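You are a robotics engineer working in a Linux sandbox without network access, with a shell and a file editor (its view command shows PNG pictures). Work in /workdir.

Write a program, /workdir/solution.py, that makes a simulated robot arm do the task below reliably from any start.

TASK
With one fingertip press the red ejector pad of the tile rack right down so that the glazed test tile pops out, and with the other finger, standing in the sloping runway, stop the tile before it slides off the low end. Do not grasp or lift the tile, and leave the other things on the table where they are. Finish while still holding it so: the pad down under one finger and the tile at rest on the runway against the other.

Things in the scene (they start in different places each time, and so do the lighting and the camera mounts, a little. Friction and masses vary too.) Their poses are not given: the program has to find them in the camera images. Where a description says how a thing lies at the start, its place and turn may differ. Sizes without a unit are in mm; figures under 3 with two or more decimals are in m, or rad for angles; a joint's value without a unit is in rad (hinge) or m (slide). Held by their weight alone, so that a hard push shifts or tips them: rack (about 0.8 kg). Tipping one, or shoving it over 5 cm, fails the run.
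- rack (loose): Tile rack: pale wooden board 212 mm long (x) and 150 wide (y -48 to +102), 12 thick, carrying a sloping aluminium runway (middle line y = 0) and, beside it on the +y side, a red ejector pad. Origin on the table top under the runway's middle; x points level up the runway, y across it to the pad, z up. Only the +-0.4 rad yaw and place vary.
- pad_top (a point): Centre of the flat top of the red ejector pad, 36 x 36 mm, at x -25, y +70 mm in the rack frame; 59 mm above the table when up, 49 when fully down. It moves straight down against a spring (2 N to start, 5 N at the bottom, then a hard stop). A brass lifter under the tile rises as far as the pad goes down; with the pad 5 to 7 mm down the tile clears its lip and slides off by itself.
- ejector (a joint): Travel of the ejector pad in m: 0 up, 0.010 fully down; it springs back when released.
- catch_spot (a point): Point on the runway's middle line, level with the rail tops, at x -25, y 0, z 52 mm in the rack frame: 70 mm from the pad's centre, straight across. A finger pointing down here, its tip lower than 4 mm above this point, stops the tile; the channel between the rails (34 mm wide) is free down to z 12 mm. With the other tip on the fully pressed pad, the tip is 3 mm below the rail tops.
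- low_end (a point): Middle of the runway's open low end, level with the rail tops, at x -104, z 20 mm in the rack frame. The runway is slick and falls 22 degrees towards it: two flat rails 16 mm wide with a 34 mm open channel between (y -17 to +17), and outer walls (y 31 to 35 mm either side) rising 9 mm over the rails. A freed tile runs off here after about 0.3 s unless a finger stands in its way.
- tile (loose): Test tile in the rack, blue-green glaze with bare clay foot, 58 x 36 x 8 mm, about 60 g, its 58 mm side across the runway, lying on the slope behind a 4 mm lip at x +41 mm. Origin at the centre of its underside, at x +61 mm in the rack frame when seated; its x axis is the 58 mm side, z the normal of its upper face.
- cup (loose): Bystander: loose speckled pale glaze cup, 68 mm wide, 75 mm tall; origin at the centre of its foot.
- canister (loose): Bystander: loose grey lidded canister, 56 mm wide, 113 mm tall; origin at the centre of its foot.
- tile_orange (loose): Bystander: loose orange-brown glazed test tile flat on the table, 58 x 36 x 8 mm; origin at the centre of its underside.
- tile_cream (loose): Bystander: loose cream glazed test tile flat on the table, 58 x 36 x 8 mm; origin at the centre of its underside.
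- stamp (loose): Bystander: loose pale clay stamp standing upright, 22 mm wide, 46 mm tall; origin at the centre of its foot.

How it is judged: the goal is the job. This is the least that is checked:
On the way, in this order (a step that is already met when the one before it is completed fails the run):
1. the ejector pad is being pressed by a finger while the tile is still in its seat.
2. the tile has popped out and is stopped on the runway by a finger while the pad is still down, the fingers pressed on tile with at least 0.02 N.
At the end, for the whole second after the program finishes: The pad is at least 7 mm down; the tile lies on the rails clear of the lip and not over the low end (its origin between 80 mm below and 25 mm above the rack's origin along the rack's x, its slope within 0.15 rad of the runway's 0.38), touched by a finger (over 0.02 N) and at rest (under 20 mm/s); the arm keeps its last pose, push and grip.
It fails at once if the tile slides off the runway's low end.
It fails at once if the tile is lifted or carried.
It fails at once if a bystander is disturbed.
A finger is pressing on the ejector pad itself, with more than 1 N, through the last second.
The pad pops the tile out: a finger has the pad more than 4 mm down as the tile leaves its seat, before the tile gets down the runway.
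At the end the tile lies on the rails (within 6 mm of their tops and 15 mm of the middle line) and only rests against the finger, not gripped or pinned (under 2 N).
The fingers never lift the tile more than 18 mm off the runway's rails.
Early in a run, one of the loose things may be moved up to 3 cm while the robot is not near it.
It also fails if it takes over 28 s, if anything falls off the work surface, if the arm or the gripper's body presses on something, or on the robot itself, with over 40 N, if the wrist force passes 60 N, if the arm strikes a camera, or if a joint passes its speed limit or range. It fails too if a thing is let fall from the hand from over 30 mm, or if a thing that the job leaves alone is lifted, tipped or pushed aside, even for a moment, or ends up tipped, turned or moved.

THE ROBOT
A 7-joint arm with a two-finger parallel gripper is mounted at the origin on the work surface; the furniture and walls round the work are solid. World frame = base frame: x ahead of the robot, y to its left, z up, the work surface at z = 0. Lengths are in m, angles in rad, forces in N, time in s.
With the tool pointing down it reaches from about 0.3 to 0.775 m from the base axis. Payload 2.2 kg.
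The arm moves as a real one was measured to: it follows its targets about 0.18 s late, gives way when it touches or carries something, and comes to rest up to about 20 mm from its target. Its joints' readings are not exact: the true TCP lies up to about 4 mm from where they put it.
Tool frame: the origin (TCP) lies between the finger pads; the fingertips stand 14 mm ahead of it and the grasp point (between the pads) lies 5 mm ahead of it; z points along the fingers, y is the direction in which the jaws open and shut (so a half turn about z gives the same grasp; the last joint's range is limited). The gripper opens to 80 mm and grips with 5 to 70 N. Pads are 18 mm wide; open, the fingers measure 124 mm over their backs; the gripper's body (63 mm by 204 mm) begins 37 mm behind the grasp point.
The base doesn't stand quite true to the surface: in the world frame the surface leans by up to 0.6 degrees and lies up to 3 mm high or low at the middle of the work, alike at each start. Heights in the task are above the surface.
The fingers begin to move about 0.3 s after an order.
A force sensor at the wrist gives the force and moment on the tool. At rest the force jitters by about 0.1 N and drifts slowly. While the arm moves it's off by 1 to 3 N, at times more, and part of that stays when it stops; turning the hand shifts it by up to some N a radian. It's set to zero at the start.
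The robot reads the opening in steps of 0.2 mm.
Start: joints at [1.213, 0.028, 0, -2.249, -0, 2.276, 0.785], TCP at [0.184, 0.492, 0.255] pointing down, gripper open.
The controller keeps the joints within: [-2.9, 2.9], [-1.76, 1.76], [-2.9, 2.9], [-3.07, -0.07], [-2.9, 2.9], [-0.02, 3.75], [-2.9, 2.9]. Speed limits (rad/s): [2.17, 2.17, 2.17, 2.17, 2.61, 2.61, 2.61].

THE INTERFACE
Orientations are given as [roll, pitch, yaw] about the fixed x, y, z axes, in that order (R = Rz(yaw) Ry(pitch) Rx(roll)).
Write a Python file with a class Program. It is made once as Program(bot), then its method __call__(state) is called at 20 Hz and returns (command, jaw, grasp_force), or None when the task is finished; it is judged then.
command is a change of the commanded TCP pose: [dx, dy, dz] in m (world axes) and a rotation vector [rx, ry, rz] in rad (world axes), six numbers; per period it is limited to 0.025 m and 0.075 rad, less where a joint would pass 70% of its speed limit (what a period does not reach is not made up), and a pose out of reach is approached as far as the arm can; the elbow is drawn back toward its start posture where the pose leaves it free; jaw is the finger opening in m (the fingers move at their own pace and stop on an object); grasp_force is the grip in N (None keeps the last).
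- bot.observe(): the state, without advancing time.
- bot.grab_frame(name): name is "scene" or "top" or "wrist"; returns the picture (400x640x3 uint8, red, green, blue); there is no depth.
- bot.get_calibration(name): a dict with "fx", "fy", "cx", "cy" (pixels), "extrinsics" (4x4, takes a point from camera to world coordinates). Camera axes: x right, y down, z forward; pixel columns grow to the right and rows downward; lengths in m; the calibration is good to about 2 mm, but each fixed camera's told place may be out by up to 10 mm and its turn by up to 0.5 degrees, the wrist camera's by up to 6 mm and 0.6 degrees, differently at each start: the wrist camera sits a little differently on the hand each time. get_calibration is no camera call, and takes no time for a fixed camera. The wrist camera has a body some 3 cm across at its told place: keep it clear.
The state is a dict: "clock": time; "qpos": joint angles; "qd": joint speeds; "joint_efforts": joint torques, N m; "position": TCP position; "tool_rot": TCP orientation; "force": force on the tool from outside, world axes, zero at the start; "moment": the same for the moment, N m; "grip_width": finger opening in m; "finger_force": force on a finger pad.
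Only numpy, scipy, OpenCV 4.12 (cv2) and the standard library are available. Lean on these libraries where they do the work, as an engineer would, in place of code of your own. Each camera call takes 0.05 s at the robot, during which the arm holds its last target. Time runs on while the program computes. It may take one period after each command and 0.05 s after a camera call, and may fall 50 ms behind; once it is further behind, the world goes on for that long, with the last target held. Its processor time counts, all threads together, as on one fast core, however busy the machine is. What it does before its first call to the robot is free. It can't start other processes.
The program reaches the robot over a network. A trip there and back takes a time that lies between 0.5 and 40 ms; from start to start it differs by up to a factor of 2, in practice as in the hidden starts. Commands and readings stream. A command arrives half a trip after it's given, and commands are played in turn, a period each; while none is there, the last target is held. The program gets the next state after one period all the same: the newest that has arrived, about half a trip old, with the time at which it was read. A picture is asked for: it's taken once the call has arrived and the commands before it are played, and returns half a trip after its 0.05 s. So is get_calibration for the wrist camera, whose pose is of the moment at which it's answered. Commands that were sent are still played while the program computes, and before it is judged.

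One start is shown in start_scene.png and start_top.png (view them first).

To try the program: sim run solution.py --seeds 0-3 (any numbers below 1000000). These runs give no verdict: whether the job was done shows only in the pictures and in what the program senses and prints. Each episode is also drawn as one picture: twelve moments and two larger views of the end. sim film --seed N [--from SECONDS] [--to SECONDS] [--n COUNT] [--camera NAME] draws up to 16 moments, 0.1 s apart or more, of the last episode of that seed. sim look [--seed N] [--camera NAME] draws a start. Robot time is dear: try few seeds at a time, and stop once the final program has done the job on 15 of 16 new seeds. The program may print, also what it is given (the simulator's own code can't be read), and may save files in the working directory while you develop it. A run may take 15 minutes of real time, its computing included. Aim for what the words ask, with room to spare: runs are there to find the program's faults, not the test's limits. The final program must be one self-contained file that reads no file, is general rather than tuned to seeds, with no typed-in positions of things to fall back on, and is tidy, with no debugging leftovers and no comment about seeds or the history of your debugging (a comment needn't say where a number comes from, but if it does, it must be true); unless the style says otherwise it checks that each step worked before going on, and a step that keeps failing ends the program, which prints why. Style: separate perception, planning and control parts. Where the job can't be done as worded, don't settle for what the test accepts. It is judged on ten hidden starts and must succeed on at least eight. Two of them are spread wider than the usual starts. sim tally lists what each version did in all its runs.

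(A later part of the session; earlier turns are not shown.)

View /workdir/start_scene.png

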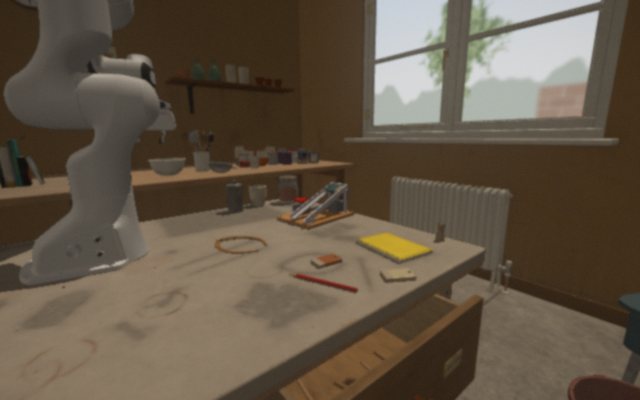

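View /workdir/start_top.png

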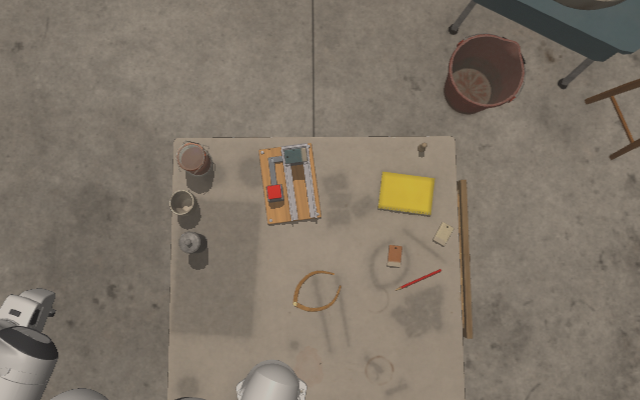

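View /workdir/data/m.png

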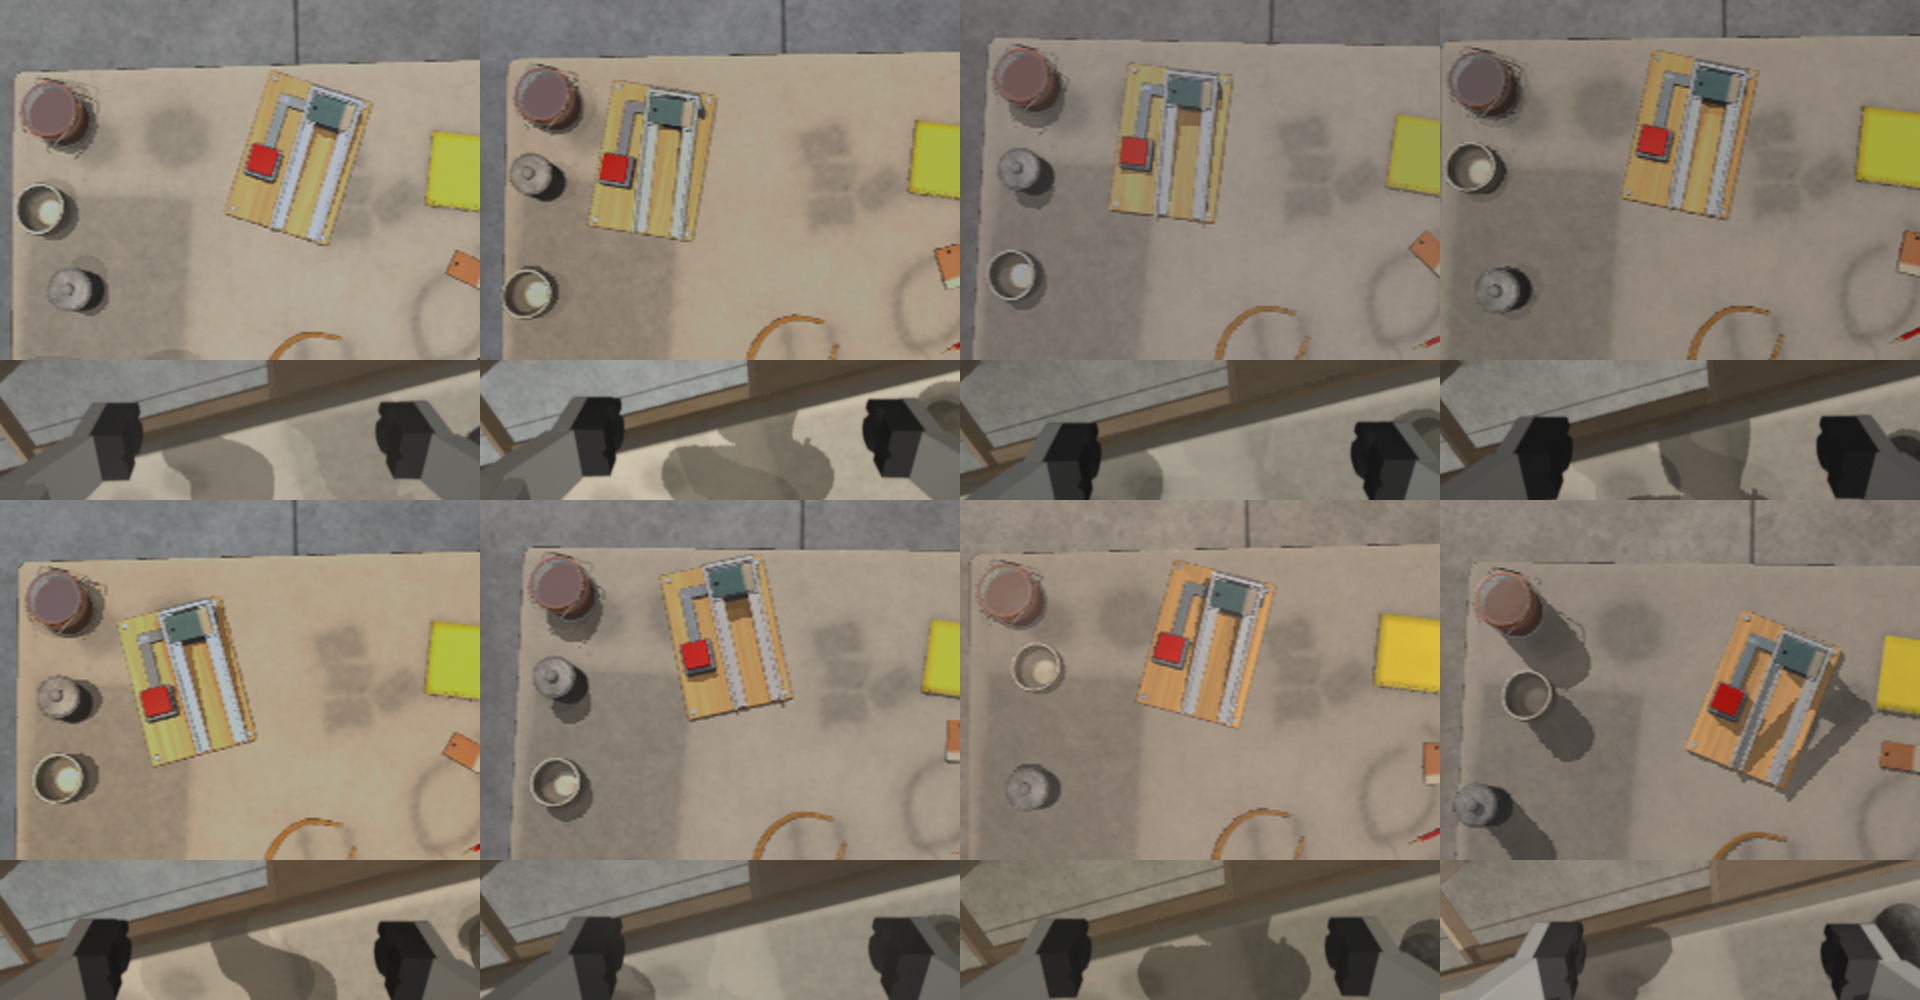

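```bash
cd /workdir; time (for s in $(seq 12 43); do p=$(sim look --seed $s --camera top | awk '{print $2}'); cp $p data/top_$s.png; done); p=$(sim look --seed 5 --camera scene | awk '{print $2}'); cp $p data/scene_5.png
python - <<'E'
import cv2,numpy as np
T=[cv2.resize(cv2.imread(f'data/top_{s}.png')[115:285,160:380],None,fx=1.1,fy=1.1,interpolation=cv2.INTER_CUBIC) for s in range(12,44)]
for s,t in zip(range(12,44),T): cv2.putText(t,str(s),(200,180),0,.6,(255,255,255))
cv2.imwrite('data/m.png',np.vstack([np.hstack(T[i:i+8]) for i in range(0,32,8)]))
cv2.imwrite('data/s.png',cv2.resize(cv2.imread('data/scene_5.png')[150:260,190:390],None,fx=7,fy=7,interpolation=cv2.INTER_CUBIC))
E
```

View /workdir/data/m.png

View /workdir/data/s.png

```text

real	0m53.924s
user	0m0.770s
sys	0m0.226s
```

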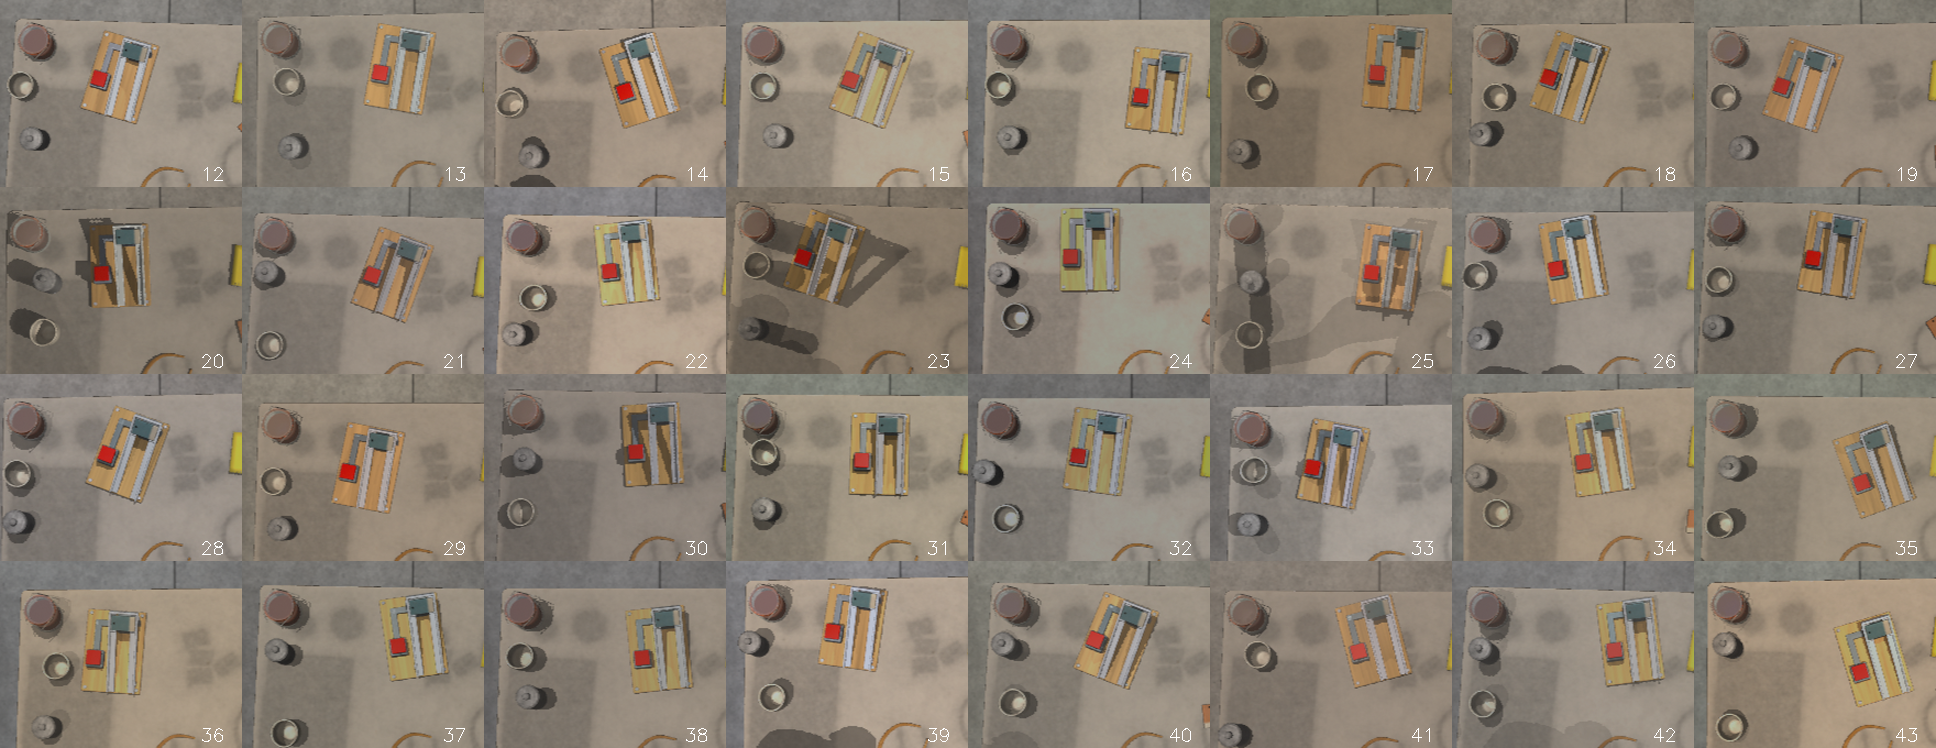

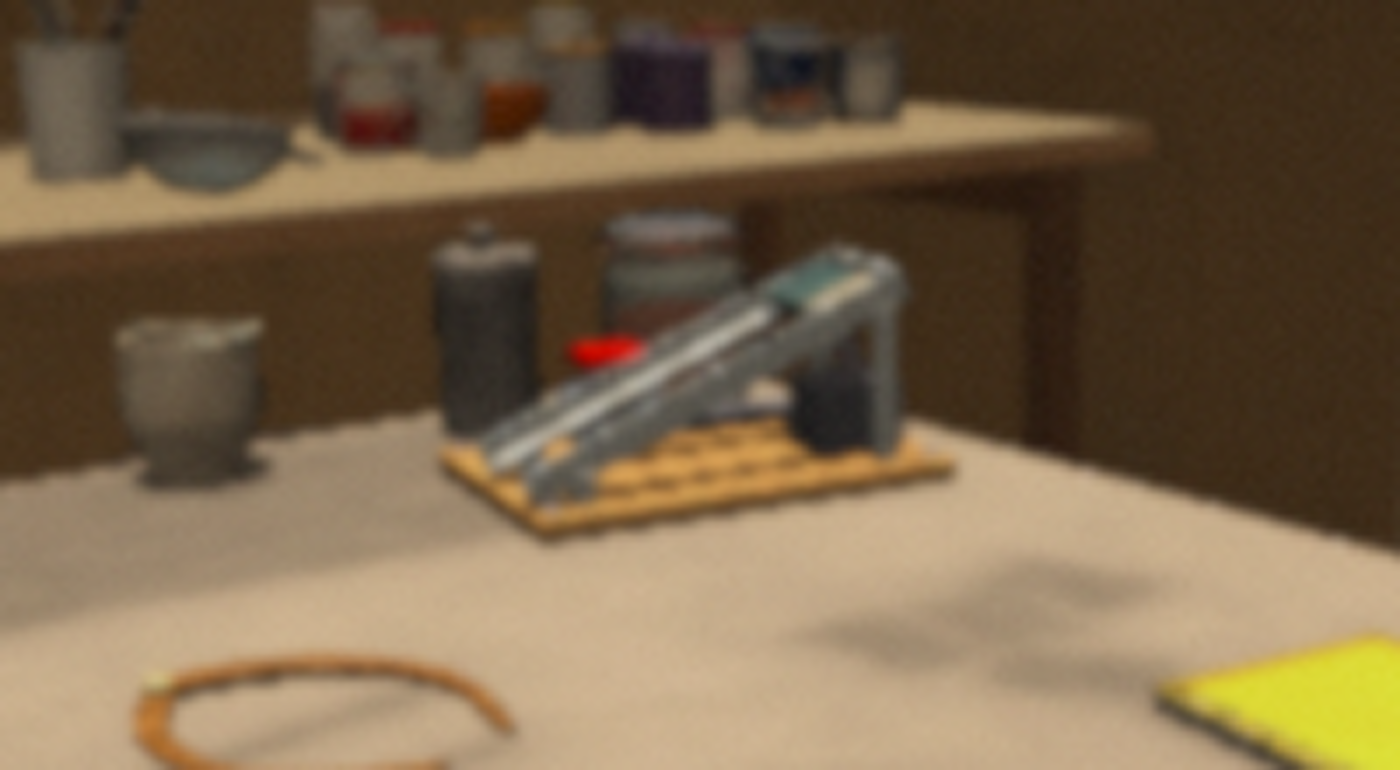

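```bash
cd /workdir; python - <<'E'
import pickle,glob,cv2,numpy as np
log,shots=pickle.load(open(sorted(glob.glob('data/ex_*'))[-1],'rb'))
W=[s[1] for s in shots if s[0]=='wrist']
z=lambda im:cv2.resize(((im[...,::-1]/255.)**.6*255).astype(np.uint8),None,fx=6,fy=6,interpolation=cv2.INTER_NEAREST)
a=np.hstack([z(W[1][300:400,150:250]),z(W[1][300:400,440:540]),z(W[1][85:185,230:330])])
b=np.hstack([z(W[2][300:400,180:280]),z(W[2][300:400,410:510]),z(W[3][195:295,195:295])])
cv2.imwrite('data/m.png',np.vstack([a,b]))
print(W[1][340,195],W[1][325,200],W[1][310,200],W[3][240,240],W[3][50,420],W[3][150,420],W[3][200,360])
E
```

View /workdir/data/m.png

```text
[32 31 29] [31 32 29] [82 78 69] [104  25  21] [105 127 122] [124 103  73] [102 102  98]
```

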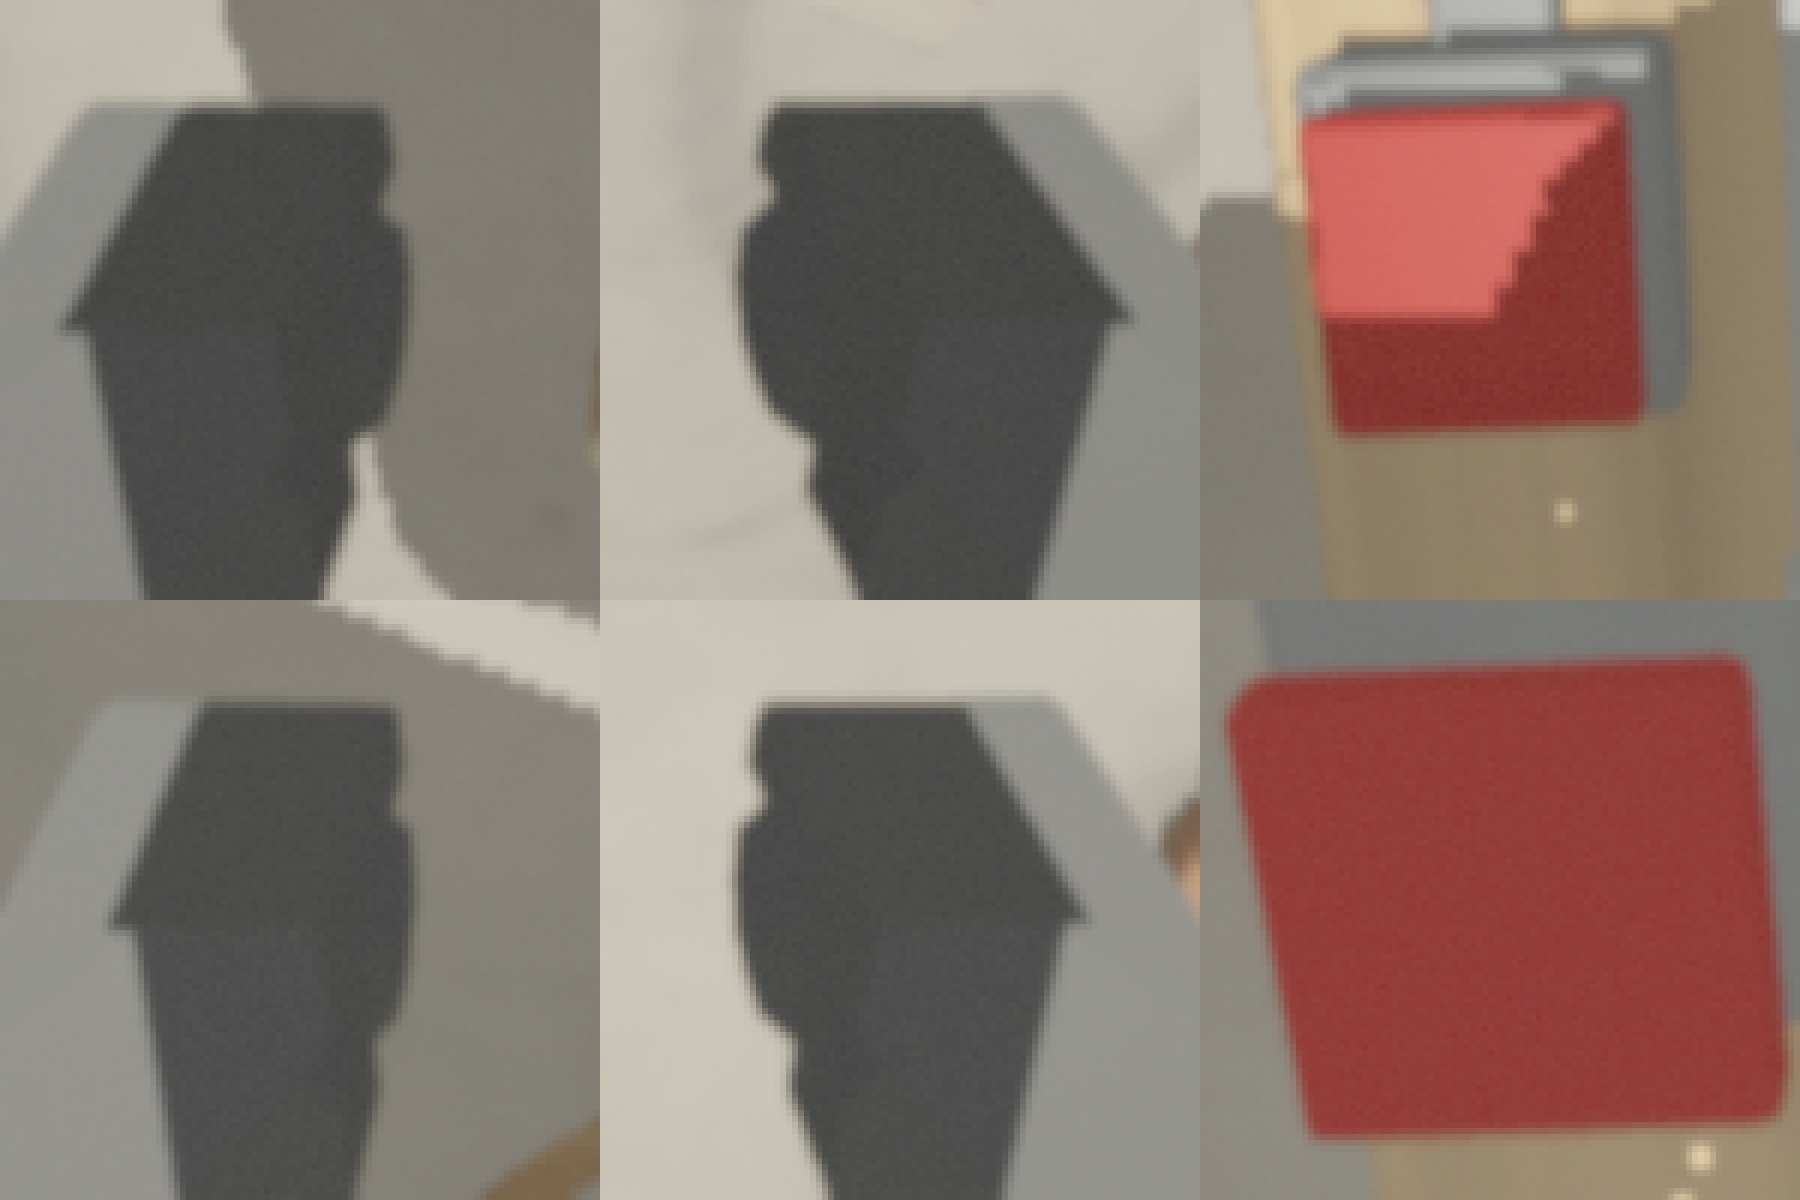

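```bash
cd /workdir; cat > solution.py <<'E'
"""Press the tile rack's ejector pad with one finger and stop the freed tile with the other.

Perception finds the rack in the top camera, corrects the wrist camera's mount from the
fingertips it sees, and measures the pad and the tile from close by. Planning turns the rack's
pose into hand poses. Control tracks those poses and presses by force. Program runs the steps
and checks each one. Units are m, rad, N and s.
"""
from collections import deque
from dataclasses import dataclass

import cv2
import numpy as np
from scipy.ndimage import map_coordinates
from scipy.optimize import least_squares
from scipy.spatial.transform import Rotation

UP = np.array([0.0, 0.0, 1.0])

# The rack, in its own frame: x up the runway, y across to the pad, z up.
PAD_TOP = np.array([-0.025, 0.070, 0.059])
PAD_SIZE = 0.036
PAD_THICKNESS = 0.004
PAD_TRAVEL = 0.010
BOARD_TOP = 0.012
CATCH_SPOT = np.array([-0.025, 0.0, 0.052])
RUNWAY_SLOPE = np.radians(22.0)
LIP_X = 0.041
TILE_SEAT_X = 0.061
TILE_THICKNESS = 0.008

# A fingertip, in the tool frame; thicknesses count outward from the jaw's face.
TIP_AHEAD = 0.014
TIP_HALF_WIDTH = 0.009
TIP_THICKNESS = 0.016
TIP_DARK_SPAN = (0.0005, 0.011)


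class StepFailed(Exception):
    """A step of the job did not work; the message says why."""


@dataclass
class Pose:
    position: np.ndarray
    rotation: Rotation

    def to_world(self, points):
        return self.rotation.apply(points) + self.position

    def to_local(self, points):
        return self.rotation.inv().apply(points - self.position)

    def moved(self, step):
        """This pose after a step [translation, rotation vector] in world axes."""
        return Pose(self.position + step[:3], Rotation.from_rotvec(step[3:]) * self.rotation)

    def step_to(self, other):
        return np.r_[other.position - self.position,
                     (other.rotation * self.rotation.inv()).as_rotvec()]


def tool_pose(state):
    return Pose(np.array(state["position"]), Rotation.from_euler("xyz", state["tool_rot"]))


def rack_from_pad(pad_top, yaw):
    rotation = Rotation.from_rotvec(yaw * UP)
    return Pose(pad_top - rotation.apply(PAD_TOP), rotation)


def yaw_of(rack):
    return rack.rotation.as_euler("xyz")[2]


def rail_height(x):
    return CATCH_SPOT[2] + (x - CATCH_SPOT[0]) * np.tan(RUNWAY_SLOPE)


# ----------------------------------------------------------------------------- perception

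@dataclass
class View:
    """A picture and the camera that took it."""
    image: np.ndarray
    focal: np.ndarray
    centre: np.ndarray
    camera: Pose

    def project(self, points):
        local = self.camera.to_local(points)
        return local[..., :2] / local[..., 2:] * self.focal + self.centre

    def point_at_height(self, pixel, height):
        ray = self.camera.rotation.apply(np.r_[(pixel - self.centre) / self.focal, 1.0])
        return self.camera.position + ray * (height - self.camera.position[2]) / ray[2]

    def sample(self, channel, points):
        """Values of a one-channel picture at world points; NaN outside the picture."""
        return map_coordinates(channel, self.project(points).T[::-1], order=1, cval=np.nan)

    def coolness(self):
        """Log ratio of green and blue to red: low on wood, near 0 on metal, high on glaze."""
        red, green, blue = cv2.split(cv2.blur(self.image.astype(np.float32), (3, 3)) + 1.0)
        return np.log((green + blue) / (2.0 * red))

    def red_outlines(self):
        red, green, blue = cv2.split(self.image.astype(np.float32))
        mask = (red > 1.9 * np.maximum(green, blue)) & (red > 35.0)
        mask = cv2.morphologyEx(mask.astype(np.uint8), cv2.MORPH_OPEN, np.ones((5, 5), np.uint8))
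        return cv2.findContours(mask, cv2.RETR_EXTERNAL, cv2.CHAIN_APPROX_NONE)[0]


def runway_points(xs, ys, above=0.0):
    """A grid of rack-frame points on, or a little above, the plane of the rail tops."""
    return np.array([[x, y, rail_height(x) + above] for x in xs for y in ys])


def pad_candidates(view, height):
    """Red patches of about the pad's size and shape, each as (outline, world centre)."""
    for outline in view.red_outlines():
        flat = np.array([view.point_at_height(pixel, height)[:2]
                         for pixel in cv2.convexHull(outline)[:, 0]], np.float32)
        centre, sides, _ = cv2.minAreaRect(flat)
        if 0.65 * PAD_SIZE < min(sides) and max(sides) < 1.4 * PAD_SIZE:
            yield outline[:, 0].astype(float), np.r_[centre, height]


def find_rack(view):
    """Rough rack pose from above: the red patch and yaw that best fit the rack's colours."""
    along = np.linspace(-0.09, 0.03, 13)
    tile = runway_points(TILE_SEAT_X + np.linspace(-0.014, 0.008, 4),
                         np.linspace(-0.012, 0.012, 4), TILE_THICKNESS)
    rails = runway_points(along, [-0.026, 0.026])
    wood = np.array([[x, y, BOARD_TOP] for x in along for y in (0.0, 0.046, 0.095)
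                     if y == 0.0 or abs(x - PAD_TOP[0]) > PAD_SIZE])
    coolness = view.coolness()
    best, best_contrast = None, 0.2
    for _, pad_top in pad_candidates(view, PAD_TOP[2]):
        for yaw in np.arange(-np.pi / 2, np.pi / 2, 0.025):
            rack = rack_from_pad(pad_top, yaw)
            on_tile, on_rails, on_wood = (view.sample(coolness, rack.to_world(part)).mean()
                                          for part in (tile, rails, wood))
            contrast = (on_tile + on_rails) / 2 - on_wood
            if contrast > best_contrast:
                best, best_contrast = rack, contrast
    if best is None:
        raise StepFailed("the rack is not to be seen in the top camera")
    return best


def sharpen_outline(view, outline):
    """Move the points of a red patch's outline to the steepest fall of red across it."""
    red, green, blue = cv2.split(view.image.astype(np.float32))
    redness = red - 2.0 * green + blue
    tangent = np.roll(outline, -4, axis=0) - np.roll(outline, 4, axis=0)
    normal = tangent[:, ::-1] * [1.0, -1.0]
    normal /= np.maximum(np.linalg.norm(normal, axis=1, keepdims=True), 1e-6)
    normal *= np.sign(np.sum(normal * (outline - outline.mean(axis=0))))
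    offsets = np.arange(-3.0, 3.01, 0.25)
    probes = outline[:, None] + offsets[:, None] * normal[:, None]
    profile = map_coordinates(redness, [probes[..., 1], probes[..., 0]], order=1, mode="nearest")
    fall = np.maximum(-np.gradient(profile, axis=1), 1e-6) ** 2
    return outline + normal * (fall @ offsets / fall.sum(axis=1))[:, None]


def measure_rack(view, guess):
    """Rack pose from close by, from a fit of the pad's known shape to its outline."""
    expected = guess.to_world(PAD_TOP)
    candidates = [(np.linalg.norm(centre - expected), outline, centre)
                  for outline, centre in pad_candidates(view, expected[2])]
    distance, outline, centre = min(candidates, key=lambda c: c[0], default=(np.inf, None, None))
    if distance > 0.07:
        raise StepFailed("the pad is not to be seen in the wrist camera")
    edge = sharpen_outline(view, outline)[::3]
    half = PAD_SIZE / 2
    corners = PAD_TOP + [[x, y, z] for x in (-half, half) for y in (-half, half)
                         for z in (0.0, -PAD_THICKNESS)]

    def distances_outside(pad):
        pixels = view.project(rack_from_pad(pad[:3], pad[3]).to_world(corners))
        hull = pixels[cv2.convexHull(pixels.astype(np.float32), returnPoints=False)[:, 0]]
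        normals = (np.roll(hull, -1, axis=0) - hull)[:, ::-1] * [1.0, -1.0]
        normals /= np.linalg.norm(normals, axis=1, keepdims=True)
        return np.max(edge @ normals.T - np.sum(hull * normals, axis=1), axis=1)

    fit = least_squares(distances_outside, np.r_[centre, yaw_of(guess)], loss="soft_l1",
                        f_scale=0.5, x_scale=[0.001, 0.001, 0.001, 0.02], max_nfev=30)
    if np.percentile(np.abs(fit.fun), 80) > 1.5 or abs(fit.x[2] - PAD_TOP[2]) > 0.02:
        raise StepFailed("the red patch in the wrist camera does not fit the pad")
    return rack_from_pad(fit.x[:3], fit.x[3])


def locate_fingertip(view, tool, opening, side):
    """One dark fingertip's front edge: its world midpoint, and the pixel it is seen at."""
    inner, outer = (side * (opening / 2 + offset) for offset in TIP_DARK_SPAN)
    face = tool.to_world([[TIP_HALF_WIDTH, y, TIP_AHEAD - back] for y, back in
                          ((inner, 0.005), (inner, 0.0), (outer, 0.0), (outer, 0.014))])
    midpoint = face[1:3].mean(axis=0)
    corners, expected = view.project(face), view.project(midpoint)

    brightness = np.log(cv2.cvtColor(view.image, cv2.COLOR_RGB2GRAY).astype(np.float32) + 5.0)
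    reach = 36
    size = (2 * reach + 1, 2 * reach + 1)
    score = np.zeros(size, np.float32)
    for start, end in zip(corners[:-1], corners[1:]):
        outward = (end - start)[::-1] * [1.0, -1.0] / np.linalg.norm(end - start)
        outward *= 1.5 * np.sign(outward @ (start - corners.mean(axis=0)))
        steps = [cv2.getRectSubPix(brightness, size, tuple(point + outward))
                 - cv2.getRectSubPix(brightness, size, tuple(point - outward))
                 for point in np.linspace(start, end, 12)[1:-1]]
        score += np.mean(np.tanh(np.array(steps) / 0.8), axis=0) / 3
    _, peak, _, (column, row) = cv2.minMaxLoc(score)
    if peak < 0.2:
        raise StepFailed("a fingertip is not to be seen in the wrist camera")
    return midpoint, expected + [column - reach, row - reach]


def measure_camera_shift(view, tool, opening):
    """How far the wrist camera sits from its told place, in the tool frame."""
    points, pixels = map(np.array, zip(*(locate_fingertip(view, tool, opening, side)
                                         for side in (-1, 1))))
    fit = least_squares(
        lambda shift: (view.project(points - tool.rotation.apply(shift)) - pixels).ravel(),
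        np.zeros(3), x_scale=0.001)
    if np.abs(fit.fun).max() > 3.0 or np.linalg.norm(fit.x) > 0.014:
        raise StepFailed("the fingertips do not fit the wrist camera's calibration")
    return fit.x


def runway_profile(view, rack):
    """Places along the runway's middle and the coolness there, at the level of a tile's top."""
    xs = np.arange(-0.030, TILE_SEAT_X, 0.001)
    ys = np.linspace(-0.006, 0.008, 5)
    points = rack.to_world(runway_points(xs, ys, TILE_THICKNESS / np.cos(RUNWAY_SLOPE)))
    return xs, np.median(view.sample(view.coolness(), points).reshape(len(xs), -1), axis=1)


def find_tile(view, rack):
    """The stretch (low x, high x) of the runway in which the tile's glaze hides the wood."""
    xs, coolness = runway_profile(view, rack)
    glaze, wood = np.nanpercentile(coolness, [92, 15])
    covered = np.r_[False, coolness > glaze - 0.3 * (glaze - wood), False]
    stretches = np.flatnonzero(np.diff(covered)).reshape(-1, 2)
    first, beyond = max(stretches, key=lambda s: s[1] - s[0], default=(0, 0))
    if glaze - wood < 0.2 or beyond - first < 8:
        raise StepFailed("the tile is not to be seen on the runway")
    return xs[first], xs[beyond - 1]


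# ------------------------------------------------------------------------------- planning

# The opening that puts one fingertip over the pad and the other in the middle of the channel.
OPENING = PAD_TOP[1] - CATCH_SPOT[1] - TIP_THICKNESS - 0.001
# Leaning the hand away from the pad sets the catching tip deeper in the channel and raises the
# end of the hand that overhangs the table. Leaning it downhill lifts the camera off the runway.
SIDE_LEAN = 0.11
DOWNHILL_LEAN = 0.07
SURVEY_GAP = 0.13
AIM_GAP = 0.052
READY_GAP = 0.012


def plan_hand_pose(rack, gap):
    """The hand pose with the pressing fingertip a gap above the raised pad."""
    rotation = (Rotation.from_euler("xy", [SIDE_LEAN, -DOWNHILL_LEAN])
                * Rotation.from_euler("x", np.pi))
    catching_tip = rotation.apply([0.0, (OPENING + TIP_THICKNESS) / 2, TIP_AHEAD])
    pressing_corner = rotation.apply([-TIP_HALF_WIDTH, -OPENING / 2, TIP_AHEAD])
    position = np.r_[CATCH_SPOT[:2] - catching_tip[:2], PAD_TOP[2] + gap - pressing_corner[2]]
    return Pose(rack.to_world(position), rack.rotation * rotation)


def plan_path(start, goal, speed):
    """Poses, one a period, along a straight line that starts and ends gently."""
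    step = start.step_to(goal)
    duration = max(np.linalg.norm(step[:3]) / speed, np.linalg.norm(step[3:]) / 0.7, 0.3)
    shares = np.linspace(0.0, 1.0, int(duration / Arm.PERIOD) + 2)[1:]
    return [start.moved(step * share ** 2 * (3.0 - 2.0 * share)) for share in shares]


# -------------------------------------------------------------------------------- control

class Arm:
    """Pose and force control. The motions are generators of one command a period."""
    PERIOD = 0.05
    LAG_PERIODS = 4
    TRIM_GAIN = 0.15
    TRIM_LIMIT = np.array([0.03, 0.03, 0.03, 0.08, 0.08, 0.08])
    BUMP_FORCE = 12.0
    PRESS_FORCE = 11.0
    PRESS_SPEED = 0.02

    def __init__(self, state):
        self.state = state
        self.commanded = self.goal = tool_pose(state)
        self.past_goals = deque([self.goal] * self.LAG_PERIODS, maxlen=self.LAG_PERIODS)
        self.trim = np.zeros(6)
        self.forces = deque([np.array(state["force"])], maxlen=3)

    def update(self, state):
        self.state = state
        self.forces.append(np.array(state["force"]))

    @property
    def pose(self):
        return tool_pose(self.state)

    @property
    def force(self):
        return np.mean(self.forces, axis=0)

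    def _command(self, goal, trimmed_axes=0.0):
        """Head for a goal, integrating away the arm's standing error on the given axes."""
        error = self.pose.step_to(self.past_goals[0])
        self.trim = np.clip(self.trim + self.TRIM_GAIN * error * trimmed_axes,
                            -self.TRIM_LIMIT, self.TRIM_LIMIT)
        self.past_goals.append(goal)
        target = goal.moved(self.trim)
        step = self.commanded.step_to(target)
        self.goal, self.commanded = goal, target
        return step

    def hold(self, duration):
        for _ in range(round(duration / self.PERIOD)):
            yield self._command(self.goal)

    def follow(self, path, trimmed_axes=0.0):
        free_force = self.force
        for goal in path:
            if np.linalg.norm(self.force - free_force) > self.BUMP_FORCE:
                raise StepFailed("the hand met something on its way")
            yield self._command(goal, trimmed_axes)

    def settle(self, tolerance, timeout=2.0):
        """Wait until the hand is still and within a tolerance of its goal."""
        yield from self.hold(self.LAG_PERIODS * self.PERIOD)
        calm = 0
        for _ in range(round(timeout / self.PERIOD)):
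            error = self.pose.step_to(self.goal)
            miss = max(np.linalg.norm(error[:3]), 0.1 * np.linalg.norm(error[3:]))
            near = miss < tolerance
            calm = calm + 1 if near and np.abs(self.state["qd"]).max() < 0.02 else 0
            if calm == 3:
                return
            yield self._command(self.goal, 0.0 if near else 1.0)
        if miss > 2 * tolerance:
            raise StepFailed(f"the hand stays {1000 * miss:.0f} mm from its goal")

    def press(self, free_force, lowest):
        """Push straight down until the pressing force holds, the TCP staying above a height."""
        firm = 0
        for _ in range(round(6.0 / self.PERIOD)):
            push = (self.force - free_force)[2]
            if self.pose.position[2] < lowest:
                raise StepFailed("the finger met no hard stop where the pad should be")
            firm = firm + 1 if push > self.PRESS_FORCE - 1.5 else 0
            if firm == 6:
                return
            speed = self.PRESS_SPEED * np.clip((self.PRESS_FORCE - push) / 6.0, -0.5, 1.0)
            goal = self.goal.moved(np.r_[-UP * speed * self.PERIOD, np.zeros(3)])
            yield self._command(goal, LEVEL_AXES if push < 2.5 else 0.0)
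        raise StepFailed("the pressing force did not build up")


# Every axis but the height.
LEVEL_AXES = np.array([1.0, 1.0, 0.0, 1.0, 1.0, 1.0])


# -------------------------------------------------------------------------------- the job

class Program:
    ATTEMPTS = 3

    def __init__(self, bot):
        self.bot = bot
        self.arm = None
        self.camera_shift = np.zeros(3)
        self.steps = self.run()

    def __call__(self, state):
        if self.arm is None:
            self.arm = Arm(state)
        self.arm.update(state)
        try:
            return next(self.steps), OPENING, 40.0
        except StopIteration:
            return None
        except StepFailed as reason:
            self.report(f"giving up: {reason}")
            return None

    def report(self, text):
        print(f"[{self.arm.state['clock']:5.2f} s] {text}")

    def look(self, name):
        image = self.bot.grab_frame(name)
        told = self.bot.get_calibration(name)
        extrinsics = np.array(told["extrinsics"])
        camera = Pose(extrinsics[:3, 3], Rotation.from_matrix(extrinsics[:3, :3]))
        if name == "wrist":
            self.arm.update(self.bot.observe())
            camera.position = camera.position + self.arm.pose.rotation.apply(self.camera_shift)
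        return View(image, np.array([told["fx"], told["fy"]]),
                    np.array([told["cx"], told["cy"]]), camera)

    def perceive(self, name, measure):
        """Take a measurement from a camera, trying fresh pictures if it fails."""
        for attempt in range(self.ATTEMPTS):
            try:
                return measure(self.look(name))
            except StepFailed as reason:
                if attempt == self.ATTEMPTS - 1:
                    raise
                self.report(f"looking again: {reason}")
            yield from self.arm.hold(0.3)

    def move(self, goal, speed, tolerance, trimmed_axes=0.0):
        yield from self.arm.follow(plan_path(self.arm.goal, goal, speed), trimmed_axes)
        yield from self.arm.settle(tolerance)

    def run(self):
        rack = yield from self.survey()
        rack = yield from self.aim(rack)
        yield from self.eject(rack)
        yield from self.confirm_catch(rack)

    def survey(self):
        """Find the rack, go high above it, and there measure the camera's mount and the rack."""
        rack = yield from self.perceive("top", find_rack)
        self.report(f"rack seen from above at {rack.position[:2].round(3)}, yaw {yaw_of(rack):.2f}")
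        yield from self.move(plan_hand_pose(rack, SURVEY_GAP), 0.27, 0.01)
        if abs(self.arm.state["grip_width"] - OPENING) > 0.002:
            raise StepFailed("the fingers did not take up their opening")
        self.camera_shift = yield from self.perceive("wrist", lambda view: measure_camera_shift(
            view, self.arm.pose, self.arm.state["grip_width"]))
        self.report(f"wrist camera is {(1000 * self.camera_shift).round(1)} mm from its told place")
        return (yield from self.perceive("wrist", lambda view: measure_rack(view, rack)))

    def aim(self, rack):
        """Line up just above the pad until a fresh look agrees, and check that the tile is seated."""
        for _ in range(self.ATTEMPTS):
            yield from self.move(plan_hand_pose(rack, AIM_GAP), 0.1, 0.002)
            seen = yield from self.perceive("wrist", lambda view: measure_rack(view, rack))
            change = np.linalg.norm(seen.to_world(CATCH_SPOT) - rack.to_world(CATCH_SPOT))
            rack = seen
            self.report(f"pad at {rack.to_world(PAD_TOP).round(4)}, yaw {yaw_of(rack):.3f}, "
                        f"{1000 * change:.1f} mm from the last look")
            if change < 0.006:
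                break
        else:
            raise StepFailed("the looks at the rack do not agree")
        low, _ = yield from self.perceive("wrist", lambda view: find_tile(view, rack))
        if abs(low - LIP_X) > 0.012:
            raise StepFailed("the tile is not in its seat")
        return rack

    def eject(self, rack):
        """Lower the fingers to the pad and the channel, and press the pad to its hard stop."""
        arm = self.arm
        yield from self.move(plan_hand_pose(rack, READY_GAP), 0.05, 0.0015, LEVEL_AXES)
        free_force = arm.force
        touching = plan_hand_pose(rack, 0.0)
        yield from arm.press(free_force, touching.position[2] - PAD_TRAVEL - 0.008)
        offset = rack.to_local(arm.pose.position) - rack.to_local(touching.position)
        self.report(f"pressing with {(arm.force - free_force).round(1)} N, "
                    f"hand {(1000 * offset).round(1)} mm from first touch")

    def confirm_catch(self, rack):
        """Check that the tile has come down to the finger and lies still."""
        for _ in range(2):
            stretch = yield from self.perceive("wrist", lambda view: find_tile(view, rack))
            self.report(f"tile {np.round(stretch, 3)}")
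            yield from self.arm.hold(0.3)
E
cat > dev/hook.py <<'E'

import pickle as _pk, time as _t
_P=Program
class Program(_P):
    def __init__(s,bot):
        super().__init__(bot); s._log=[]; s._v=[]
    def look(s,name):
        v=super().look(name); s._v.append((name,v.image,v.focal,v.centre,v.camera.position.copy(),v.camera.rotation.as_quat(),dict(s.arm.state),s.camera_shift.copy())); return v
    def __call__(s,st):
        r=super().__call__(st)
        s._log.append((dict(st),s.arm.goal.position.copy(),s.arm.goal.rotation.as_quat(),s.arm.trim.copy()))
        if r is None:
            f='data/run_%d.pkl'%int(_t.time()*1000); _pk.dump((s._log,s._v),open(f,'wb')); print(f)
        return r
E
cat > dev/off.py <<'E'
import sys,pickle,glob,time; sys.path.insert(0,'.')
import solution as S; from solution import *
np.set_printoptions(precision=4,suppress=True,linewidth=150)
log,shots=pickle.load(open(sorted(glob.glob('data/ex_*'))[-1],'rb'))
def V(im,c):
    E=np.array(c['extrinsics']); return View(im,np.array([c['fx'],c['fy']]),np.array([c['cx'],c['cy']]),Pose(E[:3,3].copy(),Rotation.from_matrix(E[:3,:3])))
top=shots[2]; t=time.time(); rack=find_rack(V(*top[1:3])); print(rack.to_world(PAD_TOP),yaw_of(rack),time.time()-t)
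for th in (.002,.003,.004,.005):
  S.PAD_THICKNESS=th; print(th)
  for n,im,c,st in shots[3:]:
    if n!='wrist': continue
    v=V(im,c); tp=tool_pose(st); t=time.time(); sh=measure_camera_shift(v,tp,st['grip_width']); v.camera.position+=tp.rotation.apply(sh)
    r=measure_rack(v,rack); 
    try: ti=find_tile(v,r)
    except StepFailed as e: ti=e
    print(sh,r.to_world(PAD_TOP),round(yaw_of(r),3),ti,round(time.time()-t,3))
out=[]
for s in range(4,44):
    v=V(cv2.imread(f'data/top_{s}.png')[...,::-1].copy(),top[2]); r=find_rack(v)
    im=cv2.resize(v.image[...,::-1],None,fx=2,fy=2)
    for p in v.project(r.to_world(np.r_[runway_points(np.linspace(-.1,.08,7),[-.026,.026]),[PAD_TOP]])): cv2.circle(im,tuple((p*2+.5).astype(int).tolist()),1,(255,0,0),-1)
    c=(v.project(r.position)*2).astype(int); out.append(im[c[1]-110:c[1]+100,c[0]-120:c[0]+100])
cv2.imwrite('data/m.png',np.vstack([np.hstack(out[i:i+8]) for i in range(0,40,8)]))
E
python dev/off.py
```

View /workdir/data/m.png

```text
[ 0.4973 -0.1096  0.059 ] 0.07920367320509758 0.021411895751953125
0.002
[ 0.0025 -0.0012  0.0027] [ 0.5005 -0.1073  0.0551] 0.034 the tile is not to be seen on the runway 0.018
[ 0.0038 -0.0012  0.001 ] [ 0.5028 -0.1051  0.0598] 0.038 (np.float64(0.041000000000000064), np.float64(0.06000000000000008)) 0.019
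[ 0.0038 -0.0012  0.001 ] [ 0.5038 -0.1043  0.0611] 0.037 (np.float64(0.041000000000000064), np.float64(0.05800000000000008)) 0.021
0.003
[ 0.0025 -0.0012  0.0027] [ 0.5003 -0.1072  0.0545] 0.034 the tile is not to be seen on the runway 0.021
[ 0.0038 -0.0012  0.001 ] [ 0.5023 -0.1049  0.0589] 0.037 (np.float64(0.042000000000000065), np.float64(0.06000000000000008)) 0.021
[ 0.0038 -0.0012  0.001 ] [ 0.5031 -0.104   0.0602] 0.036 (np.float64(0.041000000000000064), np.float64(0.05900000000000008)) 0.022
0.004
[ 0.0025 -0.0012  0.0027] [ 0.5001 -0.1071  0.054 ] 0.034 the tile is not to be seen on the runway 0.017
[ 0.0038 -0.0012  0.001 ] [ 0.5017 -0.1047  0.0579] 0.037 (np.float64(0.042000000000000065), np.float64(0.06000000000000008)) 0.017
[ 0.0038 -0.0012  0.001 ] [ 0.5023 -0.1037  0.0593] 0.036 (np.float64(0.042000000000000065), np.float64(0.06000000000000008)) 0.018
0.005
[ 0.0025 -0.0012  0.0027] [ 0.5    -0.107   0.0534] 0.034 the tile is not to be seen on the runway 0.019
[ 0.0038 -0.0012  0.001 ] [ 0.5011 -0.1044  0.0569] 0.037 (np.float64(0.043000000000000066), np.float64(0.06000000000000008)) 0.018
[ 0.0038 -0.0012  0.001 ] [ 0.5016 -0.1034  0.0583] 0.036 (np.float64(0.043000000000000066), np.float64(0.06000000000000008)) 0.018
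```

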